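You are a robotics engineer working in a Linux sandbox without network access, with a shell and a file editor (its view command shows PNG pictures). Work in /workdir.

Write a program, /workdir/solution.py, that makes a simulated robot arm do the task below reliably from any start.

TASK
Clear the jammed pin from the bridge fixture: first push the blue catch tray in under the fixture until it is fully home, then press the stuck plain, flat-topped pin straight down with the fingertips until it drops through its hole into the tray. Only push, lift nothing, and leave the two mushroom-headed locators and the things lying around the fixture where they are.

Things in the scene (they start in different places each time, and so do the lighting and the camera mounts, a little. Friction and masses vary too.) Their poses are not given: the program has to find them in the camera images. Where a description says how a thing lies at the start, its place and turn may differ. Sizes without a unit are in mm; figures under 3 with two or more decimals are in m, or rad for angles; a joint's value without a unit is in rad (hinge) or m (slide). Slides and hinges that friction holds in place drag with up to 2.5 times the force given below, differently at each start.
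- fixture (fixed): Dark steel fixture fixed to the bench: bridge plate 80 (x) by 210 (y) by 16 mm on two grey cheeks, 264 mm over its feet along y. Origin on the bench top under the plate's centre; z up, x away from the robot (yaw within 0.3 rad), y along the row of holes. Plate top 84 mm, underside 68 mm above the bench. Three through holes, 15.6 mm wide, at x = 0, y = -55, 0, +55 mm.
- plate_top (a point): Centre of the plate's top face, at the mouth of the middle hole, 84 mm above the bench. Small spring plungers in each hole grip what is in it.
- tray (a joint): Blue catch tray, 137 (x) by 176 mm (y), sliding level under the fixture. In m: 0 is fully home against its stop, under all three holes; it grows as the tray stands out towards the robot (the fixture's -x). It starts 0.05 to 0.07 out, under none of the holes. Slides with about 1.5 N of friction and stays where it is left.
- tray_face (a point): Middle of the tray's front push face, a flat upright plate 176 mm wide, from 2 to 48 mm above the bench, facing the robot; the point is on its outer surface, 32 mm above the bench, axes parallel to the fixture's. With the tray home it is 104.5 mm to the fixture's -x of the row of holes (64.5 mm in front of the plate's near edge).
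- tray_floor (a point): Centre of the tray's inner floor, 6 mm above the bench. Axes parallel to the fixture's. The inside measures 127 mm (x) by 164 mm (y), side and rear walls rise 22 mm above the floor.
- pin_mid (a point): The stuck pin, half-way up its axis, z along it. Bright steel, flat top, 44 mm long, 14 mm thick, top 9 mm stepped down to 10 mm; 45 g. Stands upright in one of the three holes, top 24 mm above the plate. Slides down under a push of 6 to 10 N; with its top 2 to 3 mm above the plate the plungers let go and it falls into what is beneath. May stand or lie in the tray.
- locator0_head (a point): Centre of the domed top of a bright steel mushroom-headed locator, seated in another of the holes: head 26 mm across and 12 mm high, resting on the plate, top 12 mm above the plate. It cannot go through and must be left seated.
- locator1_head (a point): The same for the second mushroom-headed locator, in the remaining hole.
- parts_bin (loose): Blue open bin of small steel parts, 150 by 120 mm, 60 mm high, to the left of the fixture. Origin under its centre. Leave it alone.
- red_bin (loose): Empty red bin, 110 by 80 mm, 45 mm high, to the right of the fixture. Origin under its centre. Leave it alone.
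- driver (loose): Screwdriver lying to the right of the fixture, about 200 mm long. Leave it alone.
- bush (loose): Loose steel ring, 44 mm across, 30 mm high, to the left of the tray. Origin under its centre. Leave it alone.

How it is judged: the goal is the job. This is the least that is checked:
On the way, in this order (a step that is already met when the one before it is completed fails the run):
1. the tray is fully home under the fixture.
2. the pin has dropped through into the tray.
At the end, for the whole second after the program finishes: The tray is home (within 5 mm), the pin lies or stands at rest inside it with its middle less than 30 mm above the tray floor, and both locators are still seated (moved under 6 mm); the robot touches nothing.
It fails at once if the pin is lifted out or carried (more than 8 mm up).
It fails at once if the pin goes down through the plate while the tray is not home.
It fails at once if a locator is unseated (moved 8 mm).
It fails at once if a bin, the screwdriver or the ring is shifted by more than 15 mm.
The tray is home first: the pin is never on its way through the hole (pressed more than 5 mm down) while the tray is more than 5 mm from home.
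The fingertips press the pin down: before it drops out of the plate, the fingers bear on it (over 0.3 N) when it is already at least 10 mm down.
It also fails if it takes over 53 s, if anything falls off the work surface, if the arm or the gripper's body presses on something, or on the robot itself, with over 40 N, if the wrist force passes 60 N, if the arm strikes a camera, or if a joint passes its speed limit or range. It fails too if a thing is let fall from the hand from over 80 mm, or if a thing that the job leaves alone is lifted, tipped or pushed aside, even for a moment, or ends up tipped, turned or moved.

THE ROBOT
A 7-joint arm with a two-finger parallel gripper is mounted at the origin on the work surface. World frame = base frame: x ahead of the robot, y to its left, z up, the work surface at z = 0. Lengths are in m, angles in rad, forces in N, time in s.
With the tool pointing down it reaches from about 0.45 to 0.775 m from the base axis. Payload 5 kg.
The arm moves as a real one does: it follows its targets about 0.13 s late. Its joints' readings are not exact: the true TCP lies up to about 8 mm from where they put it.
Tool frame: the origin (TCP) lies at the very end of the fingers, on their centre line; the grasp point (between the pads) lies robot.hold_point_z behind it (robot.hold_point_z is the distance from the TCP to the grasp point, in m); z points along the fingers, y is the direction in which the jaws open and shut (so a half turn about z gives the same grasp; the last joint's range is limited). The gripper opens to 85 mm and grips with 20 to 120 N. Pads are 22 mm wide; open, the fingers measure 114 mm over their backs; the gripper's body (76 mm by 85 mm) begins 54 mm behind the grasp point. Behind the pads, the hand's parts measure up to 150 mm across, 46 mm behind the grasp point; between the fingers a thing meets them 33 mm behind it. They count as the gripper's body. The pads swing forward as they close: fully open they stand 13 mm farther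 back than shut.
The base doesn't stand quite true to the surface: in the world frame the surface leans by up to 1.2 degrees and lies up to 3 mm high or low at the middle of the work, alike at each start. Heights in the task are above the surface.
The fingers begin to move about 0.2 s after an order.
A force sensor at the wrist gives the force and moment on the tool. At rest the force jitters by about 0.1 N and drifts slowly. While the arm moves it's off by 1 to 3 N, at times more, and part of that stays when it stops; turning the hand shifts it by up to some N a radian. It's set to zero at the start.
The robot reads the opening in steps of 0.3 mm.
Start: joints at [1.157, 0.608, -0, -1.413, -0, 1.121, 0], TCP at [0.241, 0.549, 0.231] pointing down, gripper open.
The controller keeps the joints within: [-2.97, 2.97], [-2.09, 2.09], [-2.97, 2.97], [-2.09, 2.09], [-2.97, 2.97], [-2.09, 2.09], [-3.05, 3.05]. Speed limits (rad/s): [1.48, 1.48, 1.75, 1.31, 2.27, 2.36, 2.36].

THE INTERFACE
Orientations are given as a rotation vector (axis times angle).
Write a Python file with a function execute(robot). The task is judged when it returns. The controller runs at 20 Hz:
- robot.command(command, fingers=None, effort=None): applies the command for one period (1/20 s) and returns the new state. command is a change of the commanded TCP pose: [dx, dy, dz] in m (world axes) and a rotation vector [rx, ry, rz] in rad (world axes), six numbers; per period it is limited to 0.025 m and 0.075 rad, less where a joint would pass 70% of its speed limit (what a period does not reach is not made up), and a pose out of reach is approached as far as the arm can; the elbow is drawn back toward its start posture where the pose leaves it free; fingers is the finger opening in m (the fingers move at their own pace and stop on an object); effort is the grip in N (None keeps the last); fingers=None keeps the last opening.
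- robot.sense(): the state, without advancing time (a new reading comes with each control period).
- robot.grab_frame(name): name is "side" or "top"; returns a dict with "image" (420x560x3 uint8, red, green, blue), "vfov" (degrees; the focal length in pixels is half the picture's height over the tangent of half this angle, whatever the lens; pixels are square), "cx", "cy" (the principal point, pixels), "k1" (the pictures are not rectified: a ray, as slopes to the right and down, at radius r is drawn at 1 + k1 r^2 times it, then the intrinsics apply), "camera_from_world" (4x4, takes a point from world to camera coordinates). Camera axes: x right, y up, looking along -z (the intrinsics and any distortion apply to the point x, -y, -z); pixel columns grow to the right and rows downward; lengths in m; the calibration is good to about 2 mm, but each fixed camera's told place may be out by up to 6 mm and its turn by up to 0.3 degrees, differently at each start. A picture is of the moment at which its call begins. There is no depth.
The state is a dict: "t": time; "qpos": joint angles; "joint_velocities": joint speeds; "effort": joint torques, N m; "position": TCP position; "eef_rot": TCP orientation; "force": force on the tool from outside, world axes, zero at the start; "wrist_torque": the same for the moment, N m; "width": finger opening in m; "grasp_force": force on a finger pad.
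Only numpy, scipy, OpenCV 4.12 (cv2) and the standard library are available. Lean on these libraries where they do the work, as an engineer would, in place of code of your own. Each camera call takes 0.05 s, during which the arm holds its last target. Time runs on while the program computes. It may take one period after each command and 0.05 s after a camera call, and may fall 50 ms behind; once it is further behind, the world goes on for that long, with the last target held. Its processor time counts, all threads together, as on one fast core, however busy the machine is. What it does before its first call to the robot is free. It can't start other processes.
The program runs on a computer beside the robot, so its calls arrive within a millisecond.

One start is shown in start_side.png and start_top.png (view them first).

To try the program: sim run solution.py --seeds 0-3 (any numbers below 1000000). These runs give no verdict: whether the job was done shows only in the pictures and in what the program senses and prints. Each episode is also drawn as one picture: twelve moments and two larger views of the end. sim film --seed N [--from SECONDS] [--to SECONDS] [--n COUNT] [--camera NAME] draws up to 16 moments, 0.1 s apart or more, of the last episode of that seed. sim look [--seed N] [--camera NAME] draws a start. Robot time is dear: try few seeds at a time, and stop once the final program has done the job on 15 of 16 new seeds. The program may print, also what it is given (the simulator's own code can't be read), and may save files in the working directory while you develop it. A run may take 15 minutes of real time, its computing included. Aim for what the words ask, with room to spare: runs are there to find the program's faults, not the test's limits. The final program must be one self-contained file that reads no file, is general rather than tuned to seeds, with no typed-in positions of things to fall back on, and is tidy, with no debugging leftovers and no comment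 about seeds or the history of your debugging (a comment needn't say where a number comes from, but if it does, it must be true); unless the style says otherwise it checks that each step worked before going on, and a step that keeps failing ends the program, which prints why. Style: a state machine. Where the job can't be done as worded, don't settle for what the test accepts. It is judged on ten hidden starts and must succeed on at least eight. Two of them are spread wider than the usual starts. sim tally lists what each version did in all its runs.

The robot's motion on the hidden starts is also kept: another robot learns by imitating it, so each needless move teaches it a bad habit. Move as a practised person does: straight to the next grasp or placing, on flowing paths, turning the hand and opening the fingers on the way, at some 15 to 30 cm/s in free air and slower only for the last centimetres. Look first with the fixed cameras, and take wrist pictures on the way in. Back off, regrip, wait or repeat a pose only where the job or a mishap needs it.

View /workdir/start_side.png

View /workdir/start_top.png

```bash
cd /workdir; ls -la; sim --help; sim run --help; sim look --help; sim film --help; nproc; python3 -V
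```

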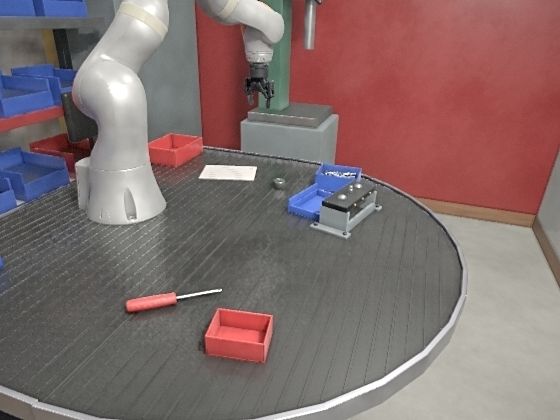

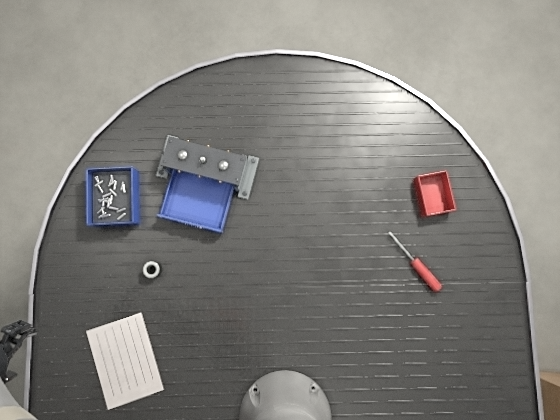

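```text
total 628
drwxr-xr-x  3 agent agent   4096 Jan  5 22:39 .
drwxr-xr-x 23 root  root    4096 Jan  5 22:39 ..
drwxr-xr-x  2 agent agent   4096 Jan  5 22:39 pics
-rw-r--r--  1 agent agent 324505 Jan  1  1970 start_side.png
-rw-r--r--  1 agent agent 301845 Jan  1  1970 start_top.png
usage: sim [-h] {run,look,film,tally} ...

positional arguments:
  {run,look,film,tally}

options:
  -h, --help            show this help message and exit
usage: sim run [-h] [--seeds SEEDS] [--film] program

positional arguments:
  program

options:
  -h, --help     show this help message and exit
  --seeds SEEDS
  --film
usage: sim look [-h] [--seed SEED] [--camera CAMERA]

options:
  -h, --help       show this help message and exit
  --seed SEED
  --camera CAMERA
usage: sim film [-h] [--seed SEED] [--from START] [--to STOP] [--n N]
                [--camera CAMERA]

options:
  -h, --help       show this help message and exit
  --seed SEED
  --from START
  --to STOP
  --n N
  --camera CAMERA
4
Python 3.13.15
```

```bash
cd /workdir; mkdir -p data; cat > cap.py <<'E'
import pickle, time, os, numpy as np
def execute(robot):
    d={'s':robot.sense(),'hp':robot.hold_point_z}
    for n in ('top','side'):
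        d[n]=[robot.grab_frame(n) for _ in range(3)]
    k=int(d['top'][0]['image'].astype(np.int64).sum())
    pickle.dump(d,open(f'data/c{k}.pkl','wb'))
    print(k,d['s'],d['hp'],[a for a in dir(robot) if a[0]!='_'])
    for n in ('top','side'): print({a:b for a,b in d[n][0].items() if a!='image'})
E
time sim run cap.py --seeds 0-1; ls data pics; sim look --seed 2; python3 -c "import cv2,scipy;print(cv2.__version__,scipy.__version__)"; pip list 2>/dev/null
```

```text
seed 0: ran (1.6 s)
  peaks (forces smoothed over 0.04 s; joint_speed as a share of its limit): {'wrist_N': 0.02, 'joint_speed': 0.0}
  printed:
    79439742 {'t': 0.0, 'qpos': array([ 1.15698883e+00,  6.07793955e-01,  2.12792326e-05, -1.41319533e+00,
           -3.91071393e-08,  1.12057089e+00,  2.08598708e-05]), 'joint_velocities': array([-3.34964930e-03, -1.40789694e-03, -3.08193731e-03, -4.64629679e-05,
            1.67812291e-03,  5.25788187e-03,  4.19710178e-04]), 'effort': array([-7.85077035e-01, -5.83549050e+01, -7.43526283e-01,  2.38949307e+01,
           -6.61878273e-01,  1.32984494e-02,  2.25420589e-02]), 'position': array([0.24124772, 0.54936208, 0.2313264 ]), 'eef_rot': array([-2.63039359e+00, -1.71768991e+00, -3.23077893e-05]), 'force': array([0., 0., 0.]), 'wrist_torque': array([-0.00185588, -0.00120045, -0.00279153]), 'grasp_force': 0.0, 'width': 0.08526} 0.0187 ['PlanningError', 'command', 'grab_frame', 'hold_point_z', 'sense']
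    {'vfov': 50.210948334848126, 'cx': 278.66037726265193, 'cy': 212.80752922835507, 'k1': 0.04160608185204535, 'camera_from_world': array([[-0.00736047, -0.9999478 , -0.00708725,  0.01457661],
           [ 0.99374306, -0.00810433,  0.1113959 , -0.53518694],
           [-0.11144752, -0.00622298,  0.99375084, -1.16339547],
           [ 0.        ,  0.        ,  0.        ,  1.        ]])}
    {'vfov': 54.50234195638454, 'cx': 276.31953130743375, 'cy': 211.73900072804838, 'k1': -0.00018018029980252135, 'camera_from_world': array([[ 0.95934242,  0.2822335 ,  0.00252258, -0.51311645],
           [-0.11807977,  0.39321615,  0.91183235, -0.01804877],
           [ 0.25635772, -0.87505732,  0.410555  , -1.29801715],
           [ 0.        ,  0.        ,  0.        ,  1.        ]])}
seed 1: ran (1.6 s)
  peaks (forces smoothed over 0.04 s; joint_speed as a share of its limit): {'wrist_N': 0.02, 'joint_speed': 0.0}
  printed:
    93304328 {'t': 0.0, 'qpos': array([ 1.15700229e+00,  6.07806293e-01,  2.50445318e-06, -1.41320873e+00,
            3.76390938e-06,  1.12060650e+00, -5.74992354e-06]), 'joint_velocities': array([-0.00284835, -0.00013478,  0.00345846,  0.00291919,  0.00210844,
            0.00265576,  0.00140184]), 'effort': array([-7.81791371e-01, -5.83304566e+01, -7.31773016e-01,  2.39240339e+01,
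           -6.40099895e-01,  2.26883710e-02,  2.21592618e-02]), 'position': array([0.24124164, 0.54934444, 0.23131417]), 'eef_rot': array([ 2.63038736e+00,  1.71772900e+00, -4.21084518e-05]), 'force': array([0., 0., 0.]), 'wrist_torque': array([ 0.00275471, -0.00630266,  0.00186471]), 'grasp_force': 0.0, 'width': 0.08526} 0.0187 ['PlanningError', 'command', 'grab_frame', 'hold_point_z', 'sense']
    {'vfov': 50.210948334848126, 'cx': 278.66037726265193, 'cy': 212.80752922835507, 'k1': 0.04160608185204535, 'camera_from_world': array([[-0.02010854, -0.99972244, -0.01227579,  0.03630389],
           [ 0.99249854, -0.02144118,  0.12036163, -0.53073521],
           [-0.12059143, -0.00976341,  0.99265421, -1.18153412],
           [ 0.        ,  0.        ,  0.        ,  1.        ]])}
    {'vfov': 54.50234195638454, 'cx': 276.31953130743375, 'cy': 211.73900072804838, 'k1': -0.00018018029980252135, 'camera_from_world': array([[ 0.96292254,  0.2677749 , -0.03281453, -0.51388091],
           [-0.08501963,  0.41664565,  0.90508456, -0.03759463],
           [ 0.25603096, -0.86873644,  0.42396361, -1.29267585],
           [ 0.        ,  0.        ,  0.        ,  1.        ]])}
2 run
data:
c79439742.pkl
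c93304328.pkl

pics:
picture: /workdir/pics/look_1.png
4.12.0 1.16.1

real	0m4.935s
user	0m0.034s
sys	0m0.019s
```

```bash
cd /workdir; rm data/*; sed -i 's/    print(k,.*/    print(k)/; /for n in (.top.,.side.): print/d' cap.py; sim run cap.py --seeds 0-23 > cap.log; python3 - <<'E'
import re,os,pickle,cv2,numpy as np
t=open('cap.log').read()
for s,k in re.findall(r'seed (\d+):.*?printed:\s+(\d+)',t,re.S): os.rename(f'data/c{k}.pkl',f'data/s{s}.pkl')
ims=[pickle.load(open(f'data/s{s}.pkl','rb'))['top'][0]['image'] for s in range(24)]
cv2.imwrite('m.png',np.vstack([np.hstack([i[30:330,40:520] for i in ims[r*4:r*4+4]]) for r in range(6)])[...,::-1])
E
```

View /workdir/m.png

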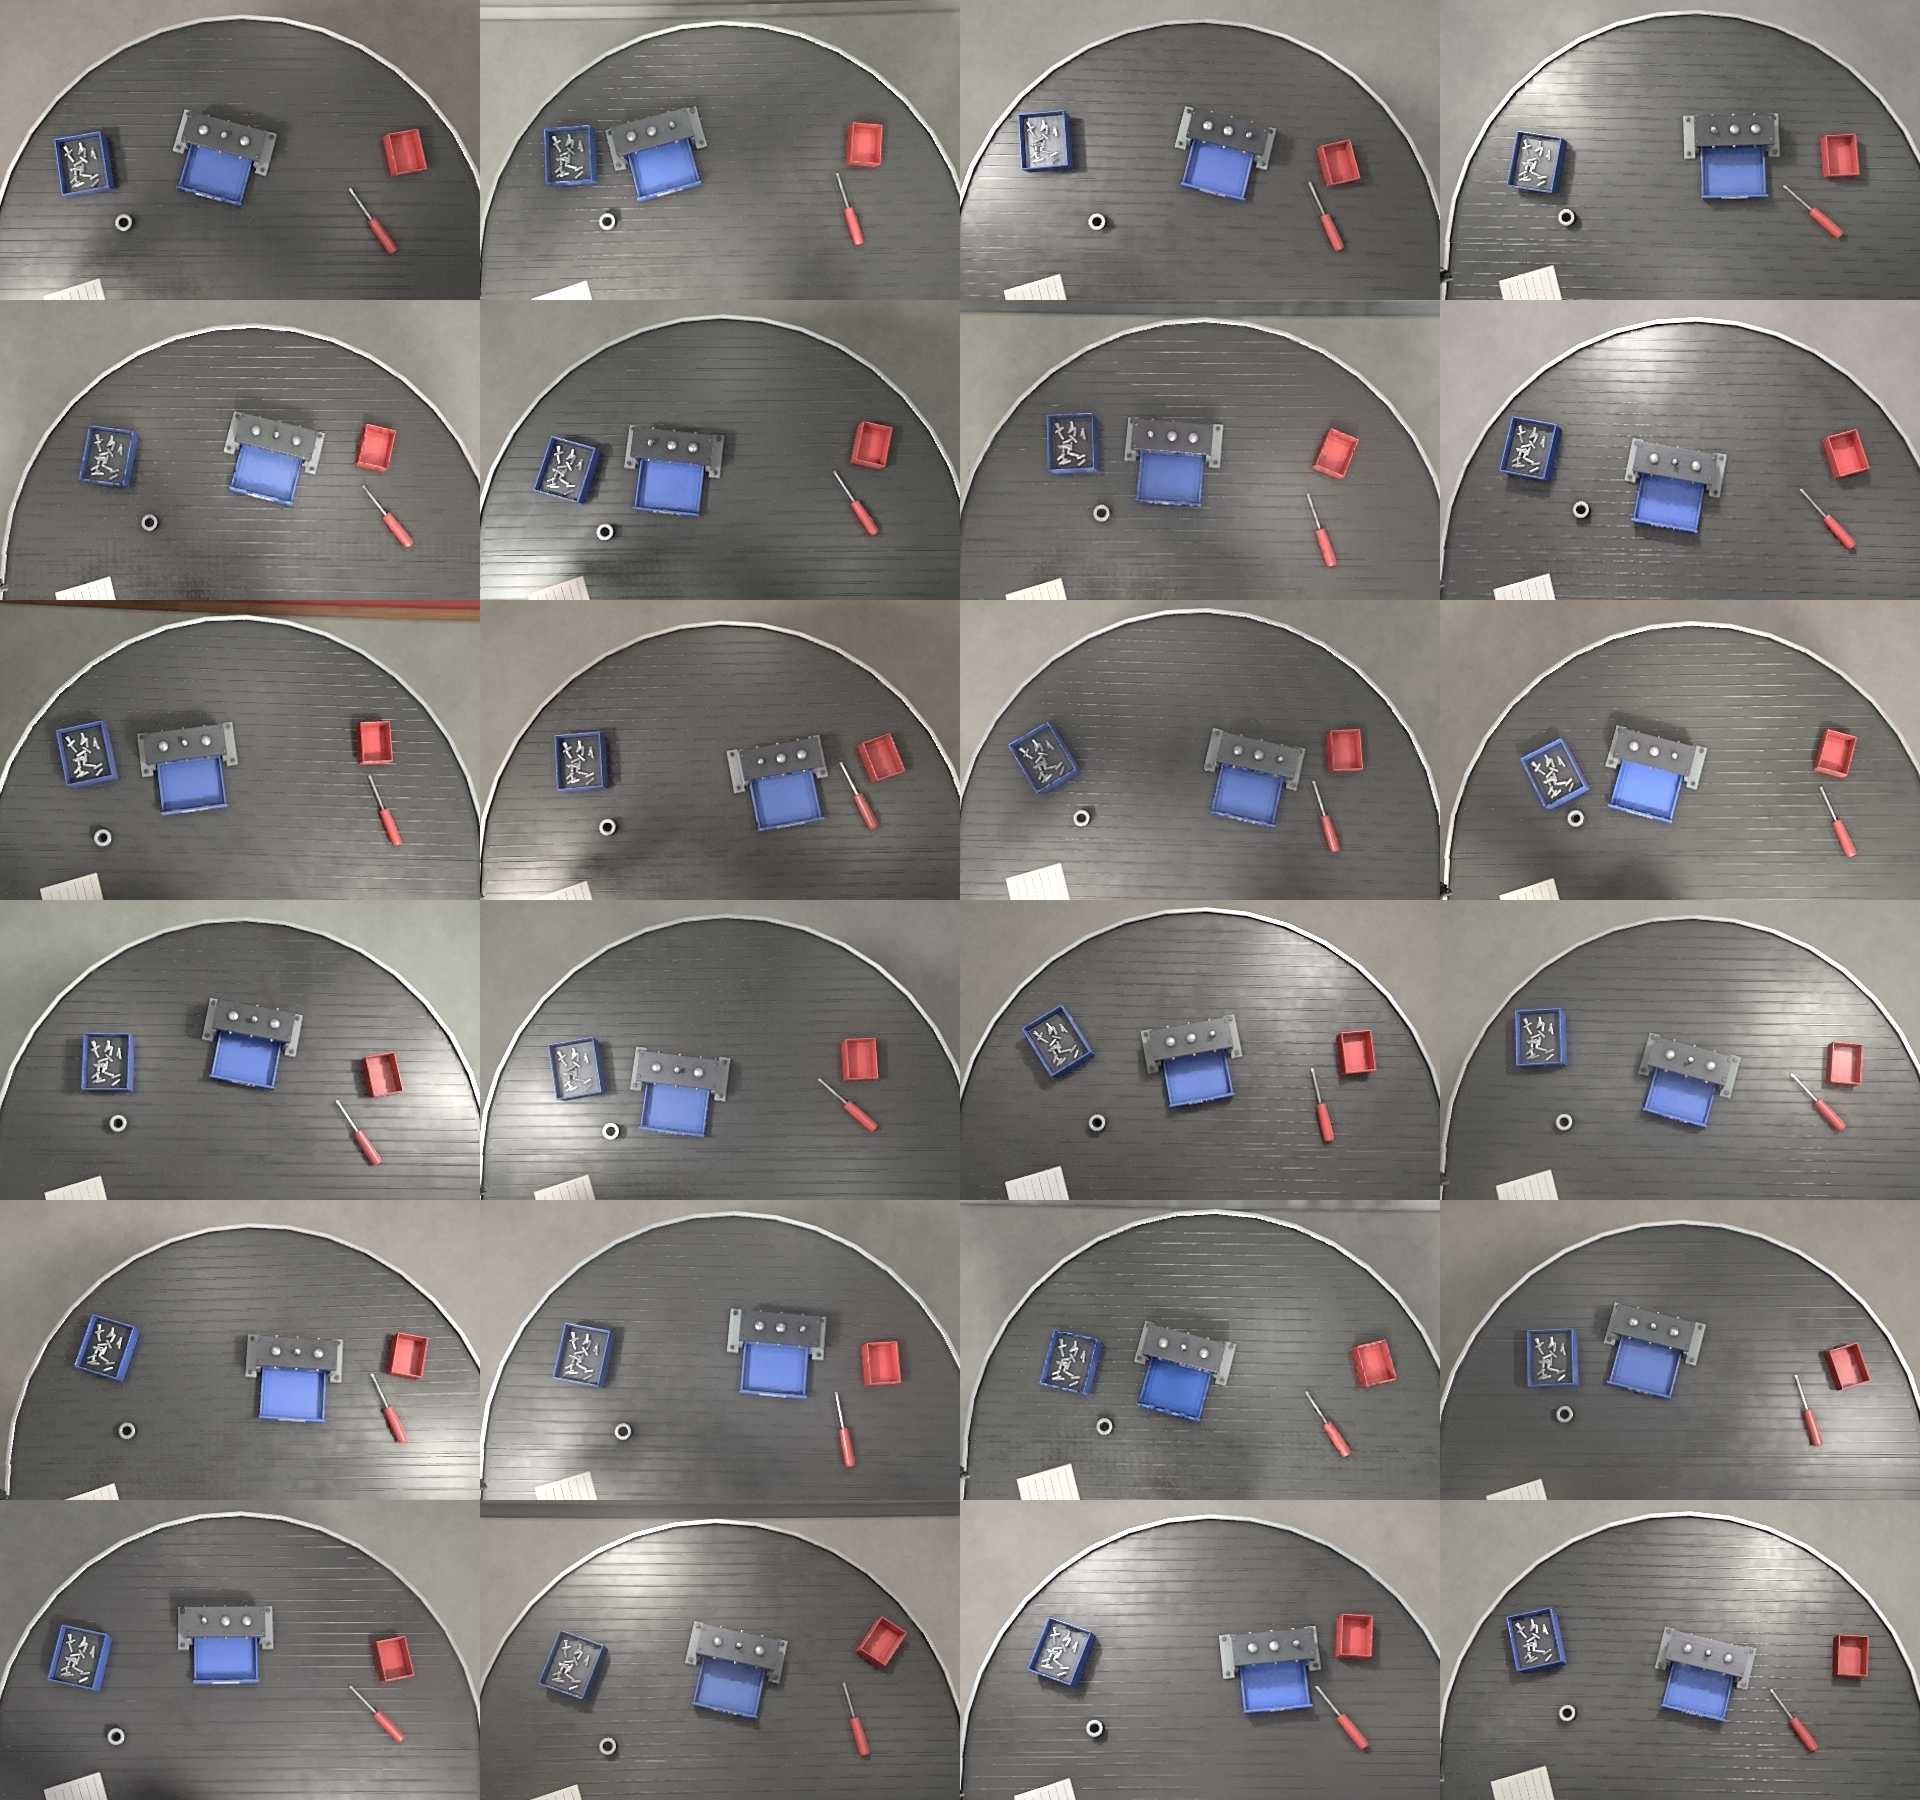

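```bash
cd /workdir; cat > z.py <<'E'
import pickle,cv2,numpy as np
def proj(f,P):
    P=np.asarray(P,float);T=f['camera_from_world'];c=P@T[:3,:3].T+T[:3,3]
    s=np.stack([c[...,0],-c[...,1]],-1)/-c[...,2:3]
    F=210/np.tan(np.radians(f['vfov'])/2)
    return s*(1+f['k1']*(s**2).sum(-1,keepdims=True))*F+[f['cx'],f['cy']]
def back(f,uv,z):
    F=210/np.tan(np.radians(f['vfov'])/2);d=(np.array(uv)-[f['cx'],f['cy']])/F;s=d
    for _ in range(5): s=d/(1+f['k1']*s@s) if 0 else d/(1+f['k1']*(s@s))
    W=np.linalg.inv(f['camera_from_world']);r=W[:3,:3]@[s[0],-s[1],-1];o=W[:3,3]
    return o+r*(z-o[2])/r[2]
def crop(f,P,h=60,k=5):
    u=proj(f,P);return cv2.resize(cv2.getRectSubPix(f['image'],(2*h+1,2*h+1),tuple(np.round(u))),None,fx=k,fy=k,interpolation=cv2.INTER_CUBIC)
if __name__=='__main__':
  rows=[]
  for s in (0,2,10):
    d=pickle.load(open(f'data/s{s}.pkl','rb'));f=d['top'][0];im=f['image'].astype(int)
    m=((im[...,2]-im[...,0])>40).astype(np.uint8);dt=cv2.distanceTransform(m,cv2.DIST_L2,5);v,u=np.unravel_index(dt.argmax(),dt.shape)
    P=back(f,(u,v),0.01)+[.05,0,.04];print(P)
    rows.append(np.vstack([crop(f,P),crop(d['side'][0],P)]))
    print((d['top'][0]['image'].astype(float)-d['top'][1]['image']).std(),[np.linalg.inv(d[n][0]['camera_from_world'])[:3,3] for n in('top','side')])
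  cv2.imwrite('m.png',np.hstack(rows)[...,::-1])
E
python3 z.py
```

View /workdir/m.png

```text
[0.60920604 0.05559594 0.05      ]
2.638387409276659 [array([0.40228806, 0.00299873, 1.21584616]), array([ 0.8228799 , -0.98392369,  0.55065925])]
[ 0.62480896 -0.0617608   0.05      ]
2.4305365061942337 [array([0.3964855 , 0.03028526, 1.2425257 ]), array([ 0.81909489, -0.96599361,  0.58703993])]
[ 0.53579652 -0.11050517  0.05      ]
2.394404422208309 [array([0.42191163, 0.00356952, 1.24699472]), array([ 0.84034809, -0.96543011,  0.58965074])]
```

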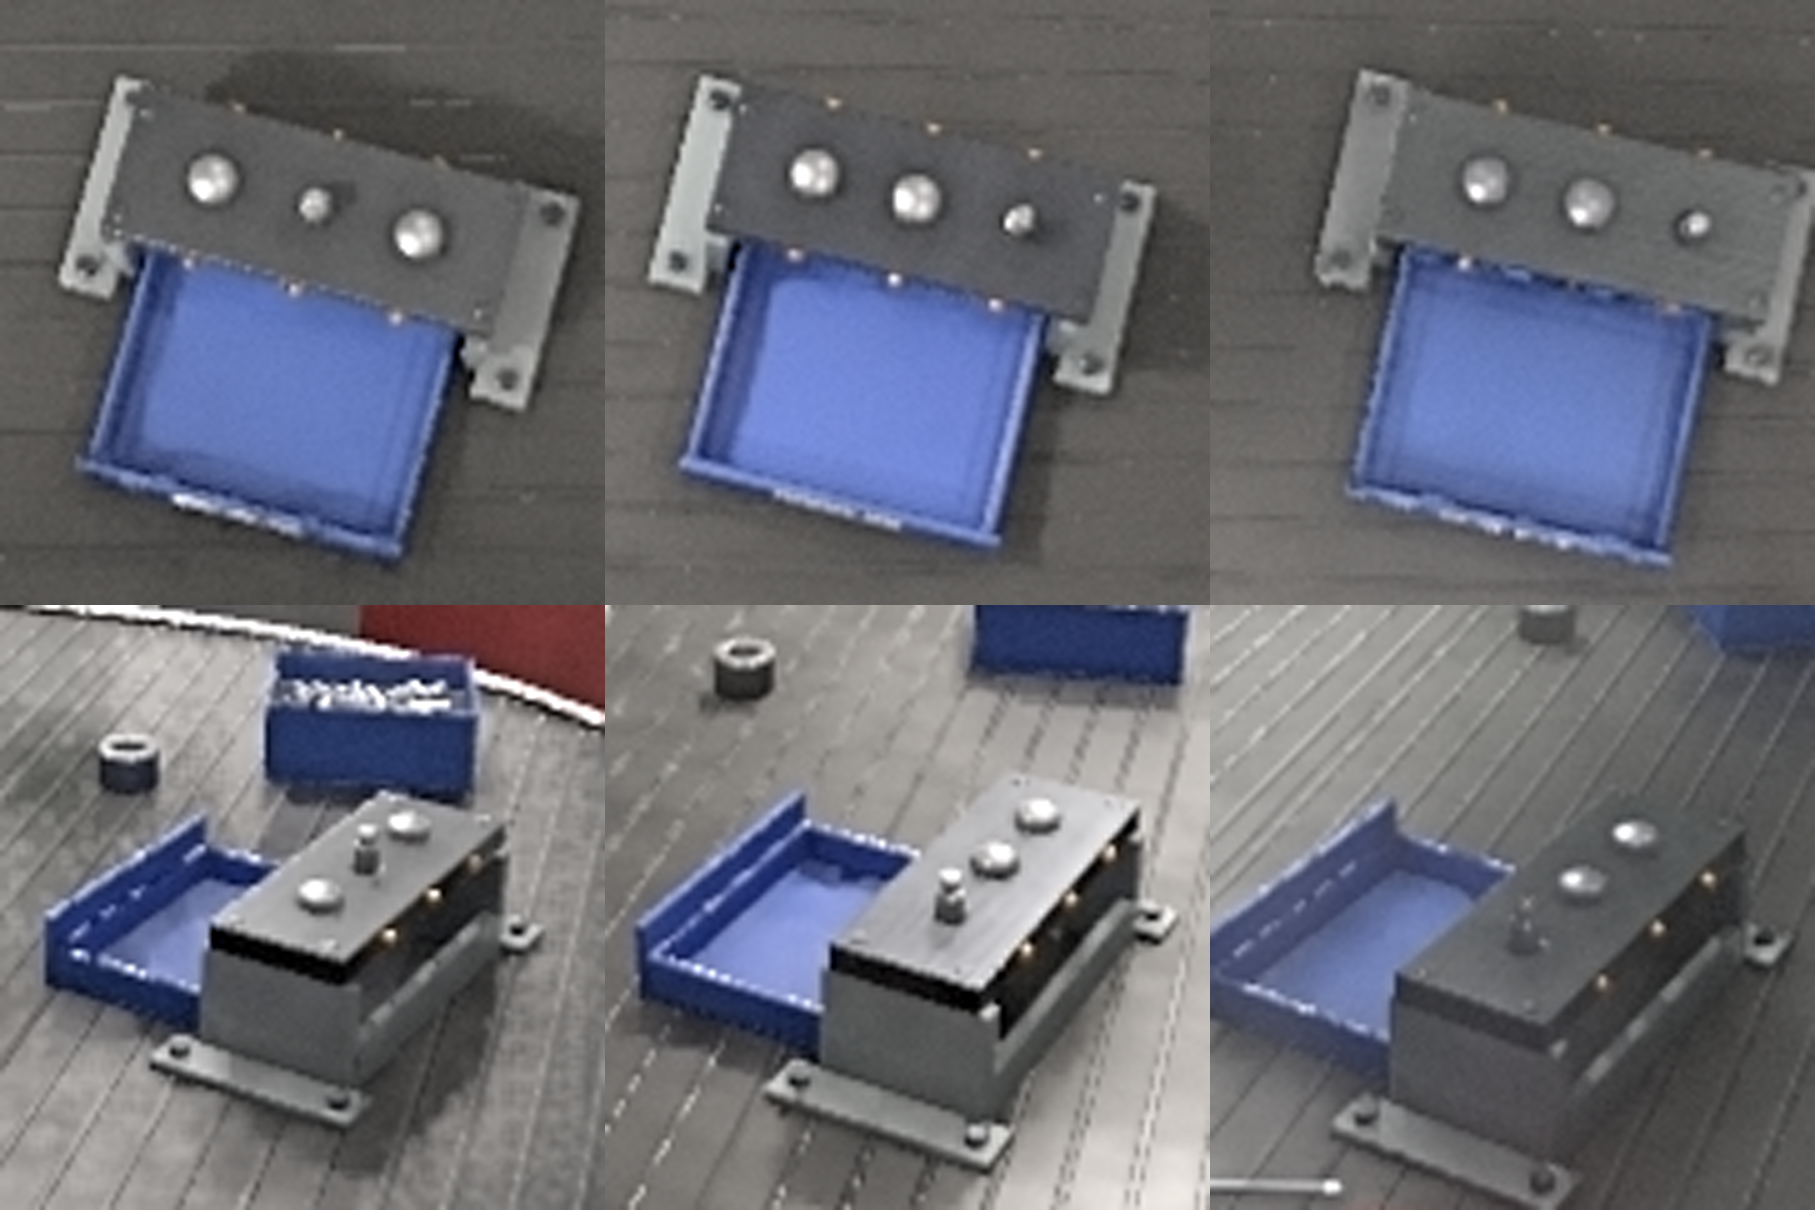

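```bash
cd /workdir; cat > vis.py <<'E'
import cv2
import numpy as np
from scipy import ndimage, optimize
from scipy.spatial.transform import Rotation

# Fixture, tray and pin, in the fixture's frame (m).
PLATE_TOP = 0.084
HOLES_Y = (-0.055, 0.0, 0.055)
PIN_PROUD = 0.024
HEAD_RADIUS = 0.013
FACE_HOME_X = -0.1045
FACE_TOP = 0.048
WALL_TOP = 0.028
WALL_Y = 0.086
UP = np.array([0.0, 0.0, 1.0])


class StepFailed(Exception):
    """A step's check did not pass."""


class Picture:
    """A picture together with its camera's calibration."""

    def __init__(self, frame):
        self.rgb = frame["image"].astype(np.float32)
        focal = self.rgb.shape[0] / 2 / np.tan(np.radians(frame["vfov"]) / 2)
        self.matrix = np.array([[focal, 0, frame["cx"]], [0, focal, frame["cy"]], [0, 0, 1]])
        self.k1 = frame["k1"]
        extrinsic = np.diag([1.0, -1.0, -1.0]) @ np.asarray(frame["camera_from_world"])[:3]
        self.turn = extrinsic[:, :3]
        self.eye = -self.turn.T @ extrinsic[:, 3]

    def grey(self):
        return self.rgb.mean(axis=2)

    def blueness(self):
        red, green, blue = cv2.split(self.rgb)
        return (blue - np.maximum(red, green)) / (blue + 20)

    def project(self, points):
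        local = (points - self.eye) @ self.turn.T
        slopes = local[..., :2] / local[..., 2:]
        slopes = slopes * (1 + self.k1 * np.sum(slopes ** 2, axis=-1, keepdims=True))
        return slopes * self.matrix[0, 0] + self.matrix[:2, 2]

    def back_project(self, pixels, height):
        slopes = cv2.undistortPoints(np.float64(pixels).reshape(-1, 1, 2), self.matrix,
                                     np.array([self.k1, 0, 0, 0]))[:, 0]
        rays = np.column_stack([slopes, np.ones(len(slopes))]) @ self.turn
        return self.eye + rays * (height - self.eye[2]) / rays[:, 2:]

    def sample(self, channel, points):
        """Values of a channel where a 2-D grid of world points is drawn."""
        return cv2.remap(channel, np.float32(self.project(points)), None, cv2.INTER_CUBIC)


class Frame:
    """An upright frame on the bench."""

    def __init__(self, origin, yaw):
        self.origin = np.array([origin[0], origin[1], 0.0])
        self.yaw = yaw
        self.axes = Rotation.from_rotvec(yaw * UP).as_matrix().T

    def world(self, x, y, z):
        return self.origin + np.stack(np.broadcast_arrays(x, y, z), axis=-1) @ self.axes

    def local(self, points):
        return (points - self.origin) @ self.axes.T


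def first_blue(profiles, places):
    """Place along each row of blueness at which it first turns blue; NaN if it does not."""
    blue = profiles > BLUE
    after = blue.argmax(axis=1)
    rows = np.arange(len(profiles))
    low, high = profiles[rows, after - 1], profiles[rows, after]
    index = after - (high - BLUE) / np.maximum(high - low, 1e-6)
    return np.where(after > 0, np.interp(index, np.arange(len(places)), places), np.nan)

BLUE = 0.18

def find_tray(top):
    """Frame under the middle of the tray's push face."""
    blueness = top.blueness()
    mask = np.uint8(blueness > BLUE)
    # The tray holds the largest unbroken blue disc: the parts bin is full of steel.
    depth = cv2.distanceTransform(np.pad(mask, 1), cv2.DIST_L2, 5)[1:-1, 1:-1]
    if depth.max() < 10:
        raise StepFailed("the top camera shows no blue tray")
    labels = cv2.connectedComponents(mask)[1]
    pixels = np.argwhere(labels == labels.flat[depth.argmax()])[:, ::-1]
    centre, _, angle = cv2.minAreaRect(np.float32(top.back_project(pixels, WALL_TOP)[:, :2]))
    tray = Frame(centre, np.radians((angle + 45) % 90 - 45))
    tray = Frame(tray.world(-0.06, 0, 0), tray.yaw)

    inward = np.arange(-0.02, 0.02, 0.0005)
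    across = np.linspace(-0.078, 0.078, 53)
    across = across[np.abs(across) > 0.042]      # clear of the white label
    along = np.linspace(0.015, 0.085, 24)
    for _ in range(2):
        rows, gaps = [], []
        grid = tray.world(inward, across[:, None], FACE_TOP)
        gaps.append(first_blue(top.sample(blueness, grid), inward))
        rows += [(1, 0, -y) for y in across]
        for side in (-1, 1):
            grid = tray.world(along[:, None], side * (WALL_Y - inward), WALL_TOP)
            gaps.append(-side * first_blue(top.sample(blueness, grid), inward))
            rows += [(0, 1, x) for x in along]
        dbg=[np.nanmean(g) for g in gaps]
        rows, gaps = np.array(rows), np.concatenate(gaps)
        seen = np.isfinite(gaps)
        dx, dy, dyaw = np.linalg.lstsq(rows[seen], gaps[seen], rcond=None)[0]
        tray = Frame(tray.world(dx, dy, 0), tray.yaw + dyaw)
    tray.dbg=np.array(dbg)
    return tray


def ring(inner, outer):
    """Averaging kernel over a ring, at 1 mm to the pixel."""
    radius = np.hypot(*np.mgrid[-18:19, -18:19])
    kernel = np.clip(radius - inner + 0.5, 0, 1) * np.clip(outer - radius + 0.5, 0, 1)
    return np.float32(kernel / kernel.sum())


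def find_fixture(top, tray):
    xs = np.arange(0.07, 0.22, 0.001)
    ys = np.arange(-0.1, 0.1005, 0.001)
    view = np.log(top.sample(top.grey(), tray.world(xs[:, None], ys, PLATE_TOP + 0.004)).clip(10))
    head = cv2.filter2D(view, -1, ring(9, 12.5) - ring(13.5, 17))
    mid=np.arange(92,109)
    sc=np.stack([ndimage.maximum_filter(head,3)[:, mid+round(y*1000)] for y in HOLES_Y])
    pair=np.sort(sc,0)[1]
    pair[:20]=pair[-20:]=0
    i,j=np.unravel_index(pair.argmax(),pair.shape)
    k=sc[:,i,j].argmin()
    pts=[]
    for h,y in enumerate(HOLES_Y):
        if h==k: continue
        c=mid[j]+round(y*1000);w=head[i-5:i+6,c-5:c+6]
        a,b=ndimage.center_of_mass((w-.7*w.max()).clip(0))
        pts.append((xs[i]+(a-5)/1000,ys[c]+(b-5)/1000-y))
    return k,sc[:,i,j],np.array(pts),view
E
cat > t.py <<'E'
from vis import *
import pickle,time
np.set_printoptions(precision=2,suppress=True,linewidth=200)
V=[]
for s in range(24):
    d=pickle.load(open(f'data/s{s}.pkl','rb'));t=time.time();top=Picture(d['top'][0]);tr=find_tray(top);k,sc,p,v=find_fixture(top,tr)
    side=Picture(d['side'][0]);xs=np.arange(-.03,.1,.0005)
    e=first_blue(side.sample(side.blueness(),tr.world(xs,-.088,np.linspace(.015,.035,5)[:,None])),xs)
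    print(s,tr.origin[:2]*1000,round(tr.yaw,3),tr.dbg*1000,k,sc,p.ravel()*1000,e*1000,round(time.time()-t,3))
    V.append(np.exp(v))
cv2.imwrite('m.png',np.vstack([np.hstack(V[r*6:r*6+6]) for r in range(4)]))
E
python3 t.py
```

View /workdir/m.png

```text
0 [494.55  92.02] -0.281 [-0.02 -3.93  3.76] 1 [0.63 0.04 0.69] [164.72   1.42 163.77   1.13] [-0.29 -0.09 -0.12 -0.05 -0.23] 0.042
1 [504.68 157.32] 0.244 [-0.08 -3.15  2.86] 0 [0.02 0.47 0.54] [167.34   0.95 167.51   1.25] [11.42 10.52 10.02  9.84  9.68] 0.025
2 [506.7 -24.7] -0.232 [ 0.02 -4.11  4.14] 0 [0.09 0.78 0.74] [169.36   1.28 169.46   1.5 ] [5.84 5.23 5.23 4.87 4.54] 0.023
3 [ 474.01 -115.94] 0.047 [ 0.01 -1.84  1.77] 2 [0.61 0.58 0.02] [179.72   2.11 179.86   1.94] [9.43 9.05 8.74 8.97 9.02] 0.02
4 [493.77 -25.45] -0.242 [ 0.   -1.62  1.39] 1 [ 0.36 -0.    0.4 ] [168.3   -1.63 168.22  -1.34] [7.37 7.5  7.3  6.11 5.97] 0.019
5 [443.85 155.68] -0.138 [-0.02 -3.53  3.78] 2 [ 0.64  0.58 -0.02] [176.17   3.25 175.66   2.94] [3.71 3.7  3.54 3.72 3.54] 0.02
6 [479.88  91.04] -0.076 [-0.01 -2.54  2.48] 2 [ 0.59  0.61 -0.  ] [173.87   1.73 173.6    1.59] [9.64 9.15 9.18 8.9  8.9 ] 0.019
7 [408.15  70.61] -0.152 [-0.04 -3.83  3.75] 1 [ 0.37 -0.05  0.34] [171.8    0.72 171.7    1.51] [1.85 0.65 0.64 1.86 1.8 ] 0.021
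8 [457.28 120.88] 0.162 [-0.01 -3.12  2.93] 1 [0.49 0.08 0.6 ] [170.23  -2.3  170.42  -1.67] [-4.9  -4.79 -4.95 -4.98 -3.37] 0.02
9 [ 424.25 -172.84] 0.151 [ 0.   -2.14  2.37] 2 [ 0.59  0.63 -0.05] [174.84   0.82 174.77   0.73] [-6.29 -6.39 -6.62 -6.7  -7.23] 0.019
10 [ 413.15 -111.44] -0.206 [-0.01 -2.65  2.5 ] 0 [-0.1   0.46  0.44] [174.69   0.39 174.23   0.13] [93.11 75.57 11.26  6.96  6.47] 0.02
11 [442.97 141.88] -0.264 [-0.   -3.3   3.88] 0 [0.04 0.5  0.47] [171.9   -1.07 171.93  -0.68] [9.32 7.08 7.3  9.1  7.16] 0.02
12 [526.08   9.04] -0.168 [-0.04 -2.18  1.44] 1 [0.53 0.1  0.53] [169.24  -4.77 171.12  -5.06] [-7.07 -7.13 -6.91 -6.85 -6.5 ] 0.021
13 [397.33 150.81] -0.161 [-0.01 -1.8   1.81] 1 [ 0.39 -0.08  0.22] [166.38   6.68 164.77   7.78] [-4.24 -4.14 -4.05 -3.96 -4.04] 0.019
14 [456.21   5.08] 0.209 [-0.   -3.59  3.37] 0 [-0.09  0.3   0.4 ] [170.23  -2.19 170.14  -2.46] [-2.12 -2.7  -2.53 -2.38 -2.38] 0.019
15 [419.06  49.83] -0.254 [-0.01 -3.62  3.54] 1 [0.25 0.02 0.33] [162.49  -1.53 162.58  -1.49] [0.17 0.64 0.61 0.31 0.78] 0.02
16 [ 435.62 -107.71] -0.08 [-0.06 -2.55  2.16] 1 [ 0.45 -0.03  0.43] [177.88  -3.91 179.03  -3.8 ] [0.37 1.02 1.34 1.48 1.46] 0.022
17 [ 484.29 -102.92] -0.077 [-0.01 -3.69  2.95] 0 [-0.04  0.53  0.5 ] [175.57   1.57 175.51   0.91] [6.3  6.37 6.54 6.73 6.48] 0.021
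18 [425.36 116.77] -0.24 [-0.03 -3.52  3.38] 1 [0.44 0.02 0.48] [177.43   0.71 177.05   0.33] [ 2.86  0.29  0.97 -0.89 -0.16] 0.02
19 [517.22 124.5 ] -0.24 [ 0.   -1.08  0.6 ] 1 [ 0.34 -0.02  0.34] [174.83  -3.31 175.02  -3.84] [-5.82 -6.39 -5.48 -5.02 -4.46] 0.021
20 [515.7   35.13] 0.007 [-0.03 -4.57  4.33] 2 [ 0.42  0.4  -0.02] [162.92  -0.95 162.2   -0.45] [3.85 4.65 5.36 4.99 4.83] 0.02
21 [466.03  -7.97] -0.235 [ 0.03 -0.82  0.99] 1 [ 0.29 -0.    0.14] [175.87   1.99 178.27   0.16] [-5.26 -4.91 -4.87 -4.91 -4.22] 0.022
22 [ 449.82 -175.7 ] 0.084 [ 0.   -4.88  4.61] 0 [-0.03  0.51  0.42] [165.59  -0.81 166.47  -1.34] [4.96 4.49 4.51 4.25 3.95] 0.02
23 [427.48 -21.43] -0.221 [ 0.01 -3.4   3.58] 0 [0.12 0.15 0.14] [137.43  11.44 138.18   9.67] [-6.22 -6.38 -6.09 -5.5  -5.77] 0.021
[ WARN:0@1.221] global loadsave.cpp:1063 imwrite_ Unsupported depth image for selected encoder is fallbacked to CV_8U.
```

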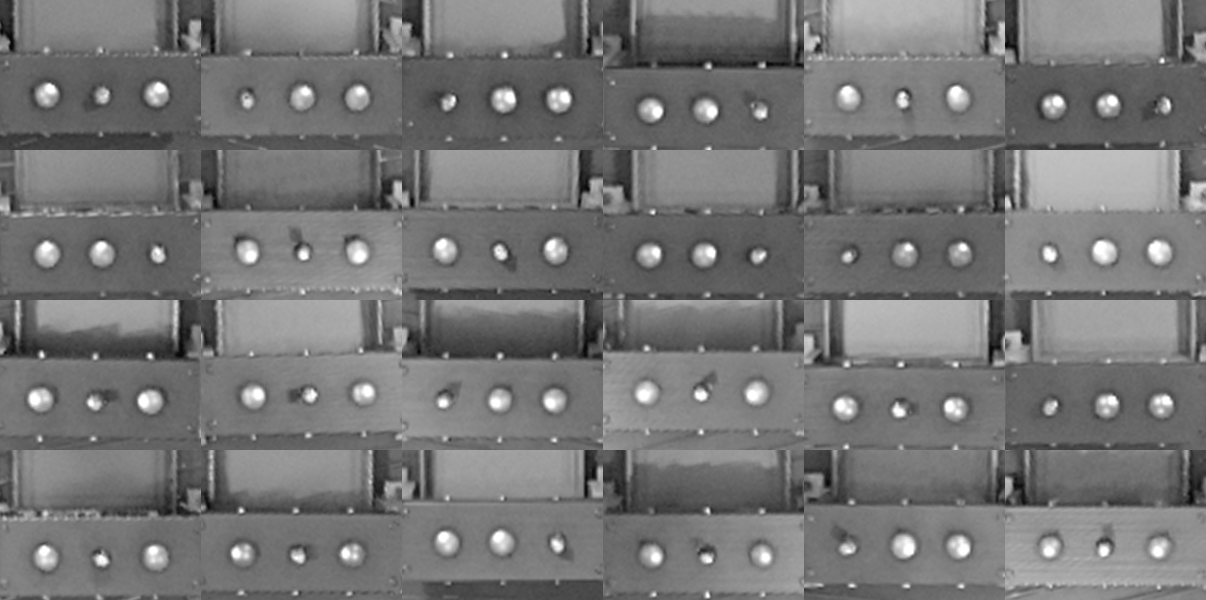

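```bash
cd /workdir; python3 - <<'E'
s=open('vis.py').read()
s=s.replace("return (blue - np.maximum(red, green)) / (blue + 20)","return blue - (red + green) / 2")
s=s[:s.index('def first_blue')]+'''def blue_edge(profiles, places):
    """Where each row of blueness first climbs half-way onto a blue wall; NaN if it does not."""
    edges = np.full(len(profiles), np.nan)
    for row, profile in enumerate(profiles):
        first = np.argmax(profile > BLUE)
        wall = np.abs(places - places[first]) < 0.007
        if first > 0:
            rise = np.maximum.accumulate(profile[wall])
            edges[row] = np.interp((rise[0] + rise[-1]) / 2, rise, places[wall])
    return edges

BLUE = 25

'''+s[s.index('def find_tray'):s.index('def find_fixture')]+'''def find_fixture(top, tray):
    xs = np.arange(0.12, 0.22, 0.001)
    ys = np.arange(-0.04, 0.0405, 0.001)
    grey = np.log(top.grey() + 10)
    views = [top.sample(grey, tray.world(xs[:, None], ys + y, PLATE_TOP + 0.004)) for y in HOLES_Y]
    blobs = np.array([cv2.filter2D(v, -1, ring(-1, 11) - ring(12, 16)) for v in views])[:,20:-20,20:-20]
    heads = np.array([cv2.filter2D(v, -1, ring(7.5, 11) - ring(12.5, 15.5)) for v in views])[:,20:-20,20:-20]
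    row = ndimage.maximum_position(blobs.sum(0))
    near = np.hypot(*(np.indices(blobs.shape[1:]) - np.reshape(row,(2,1,1)))) <= 3
    sc=heads[:,row[0],row[1]]
    k=sc.argmin()
    pts=[]
    for h in range(3):
        if h==k: continue
        w=heads[h]*near
        a,b=ndimage.center_of_mass((w-.8*w.max()).clip(0))
        pts.append((xs[20]+a/1000,ys[20]+b/1000))
    return k,np.r_[sc,blobs[:,row[0],row[1]]],np.array(pts),np.hstack(views)
'''
open('vis.py','w').write(s)
E
python3 t.py
```

```text
Traceback (most recent call last):
  File "/workdir/t.py", line 6, in <module>
    d=pickle.load(open(f'data/s{s}.pkl','rb'));t=time.time();top=Picture(d['top'][0]);tr=find_tray(top);k,sc,p,v=find_fixture(top,tr)
                                                                                         ~~~~~~~~~^^^^^
  File "/workdir/vis.py", line 107, in find_tray
    gaps.append(first_blue(top.sample(blueness, grid), inward))
                ^^^^^^^^^^
NameError: name 'first_blue' is not defined
```

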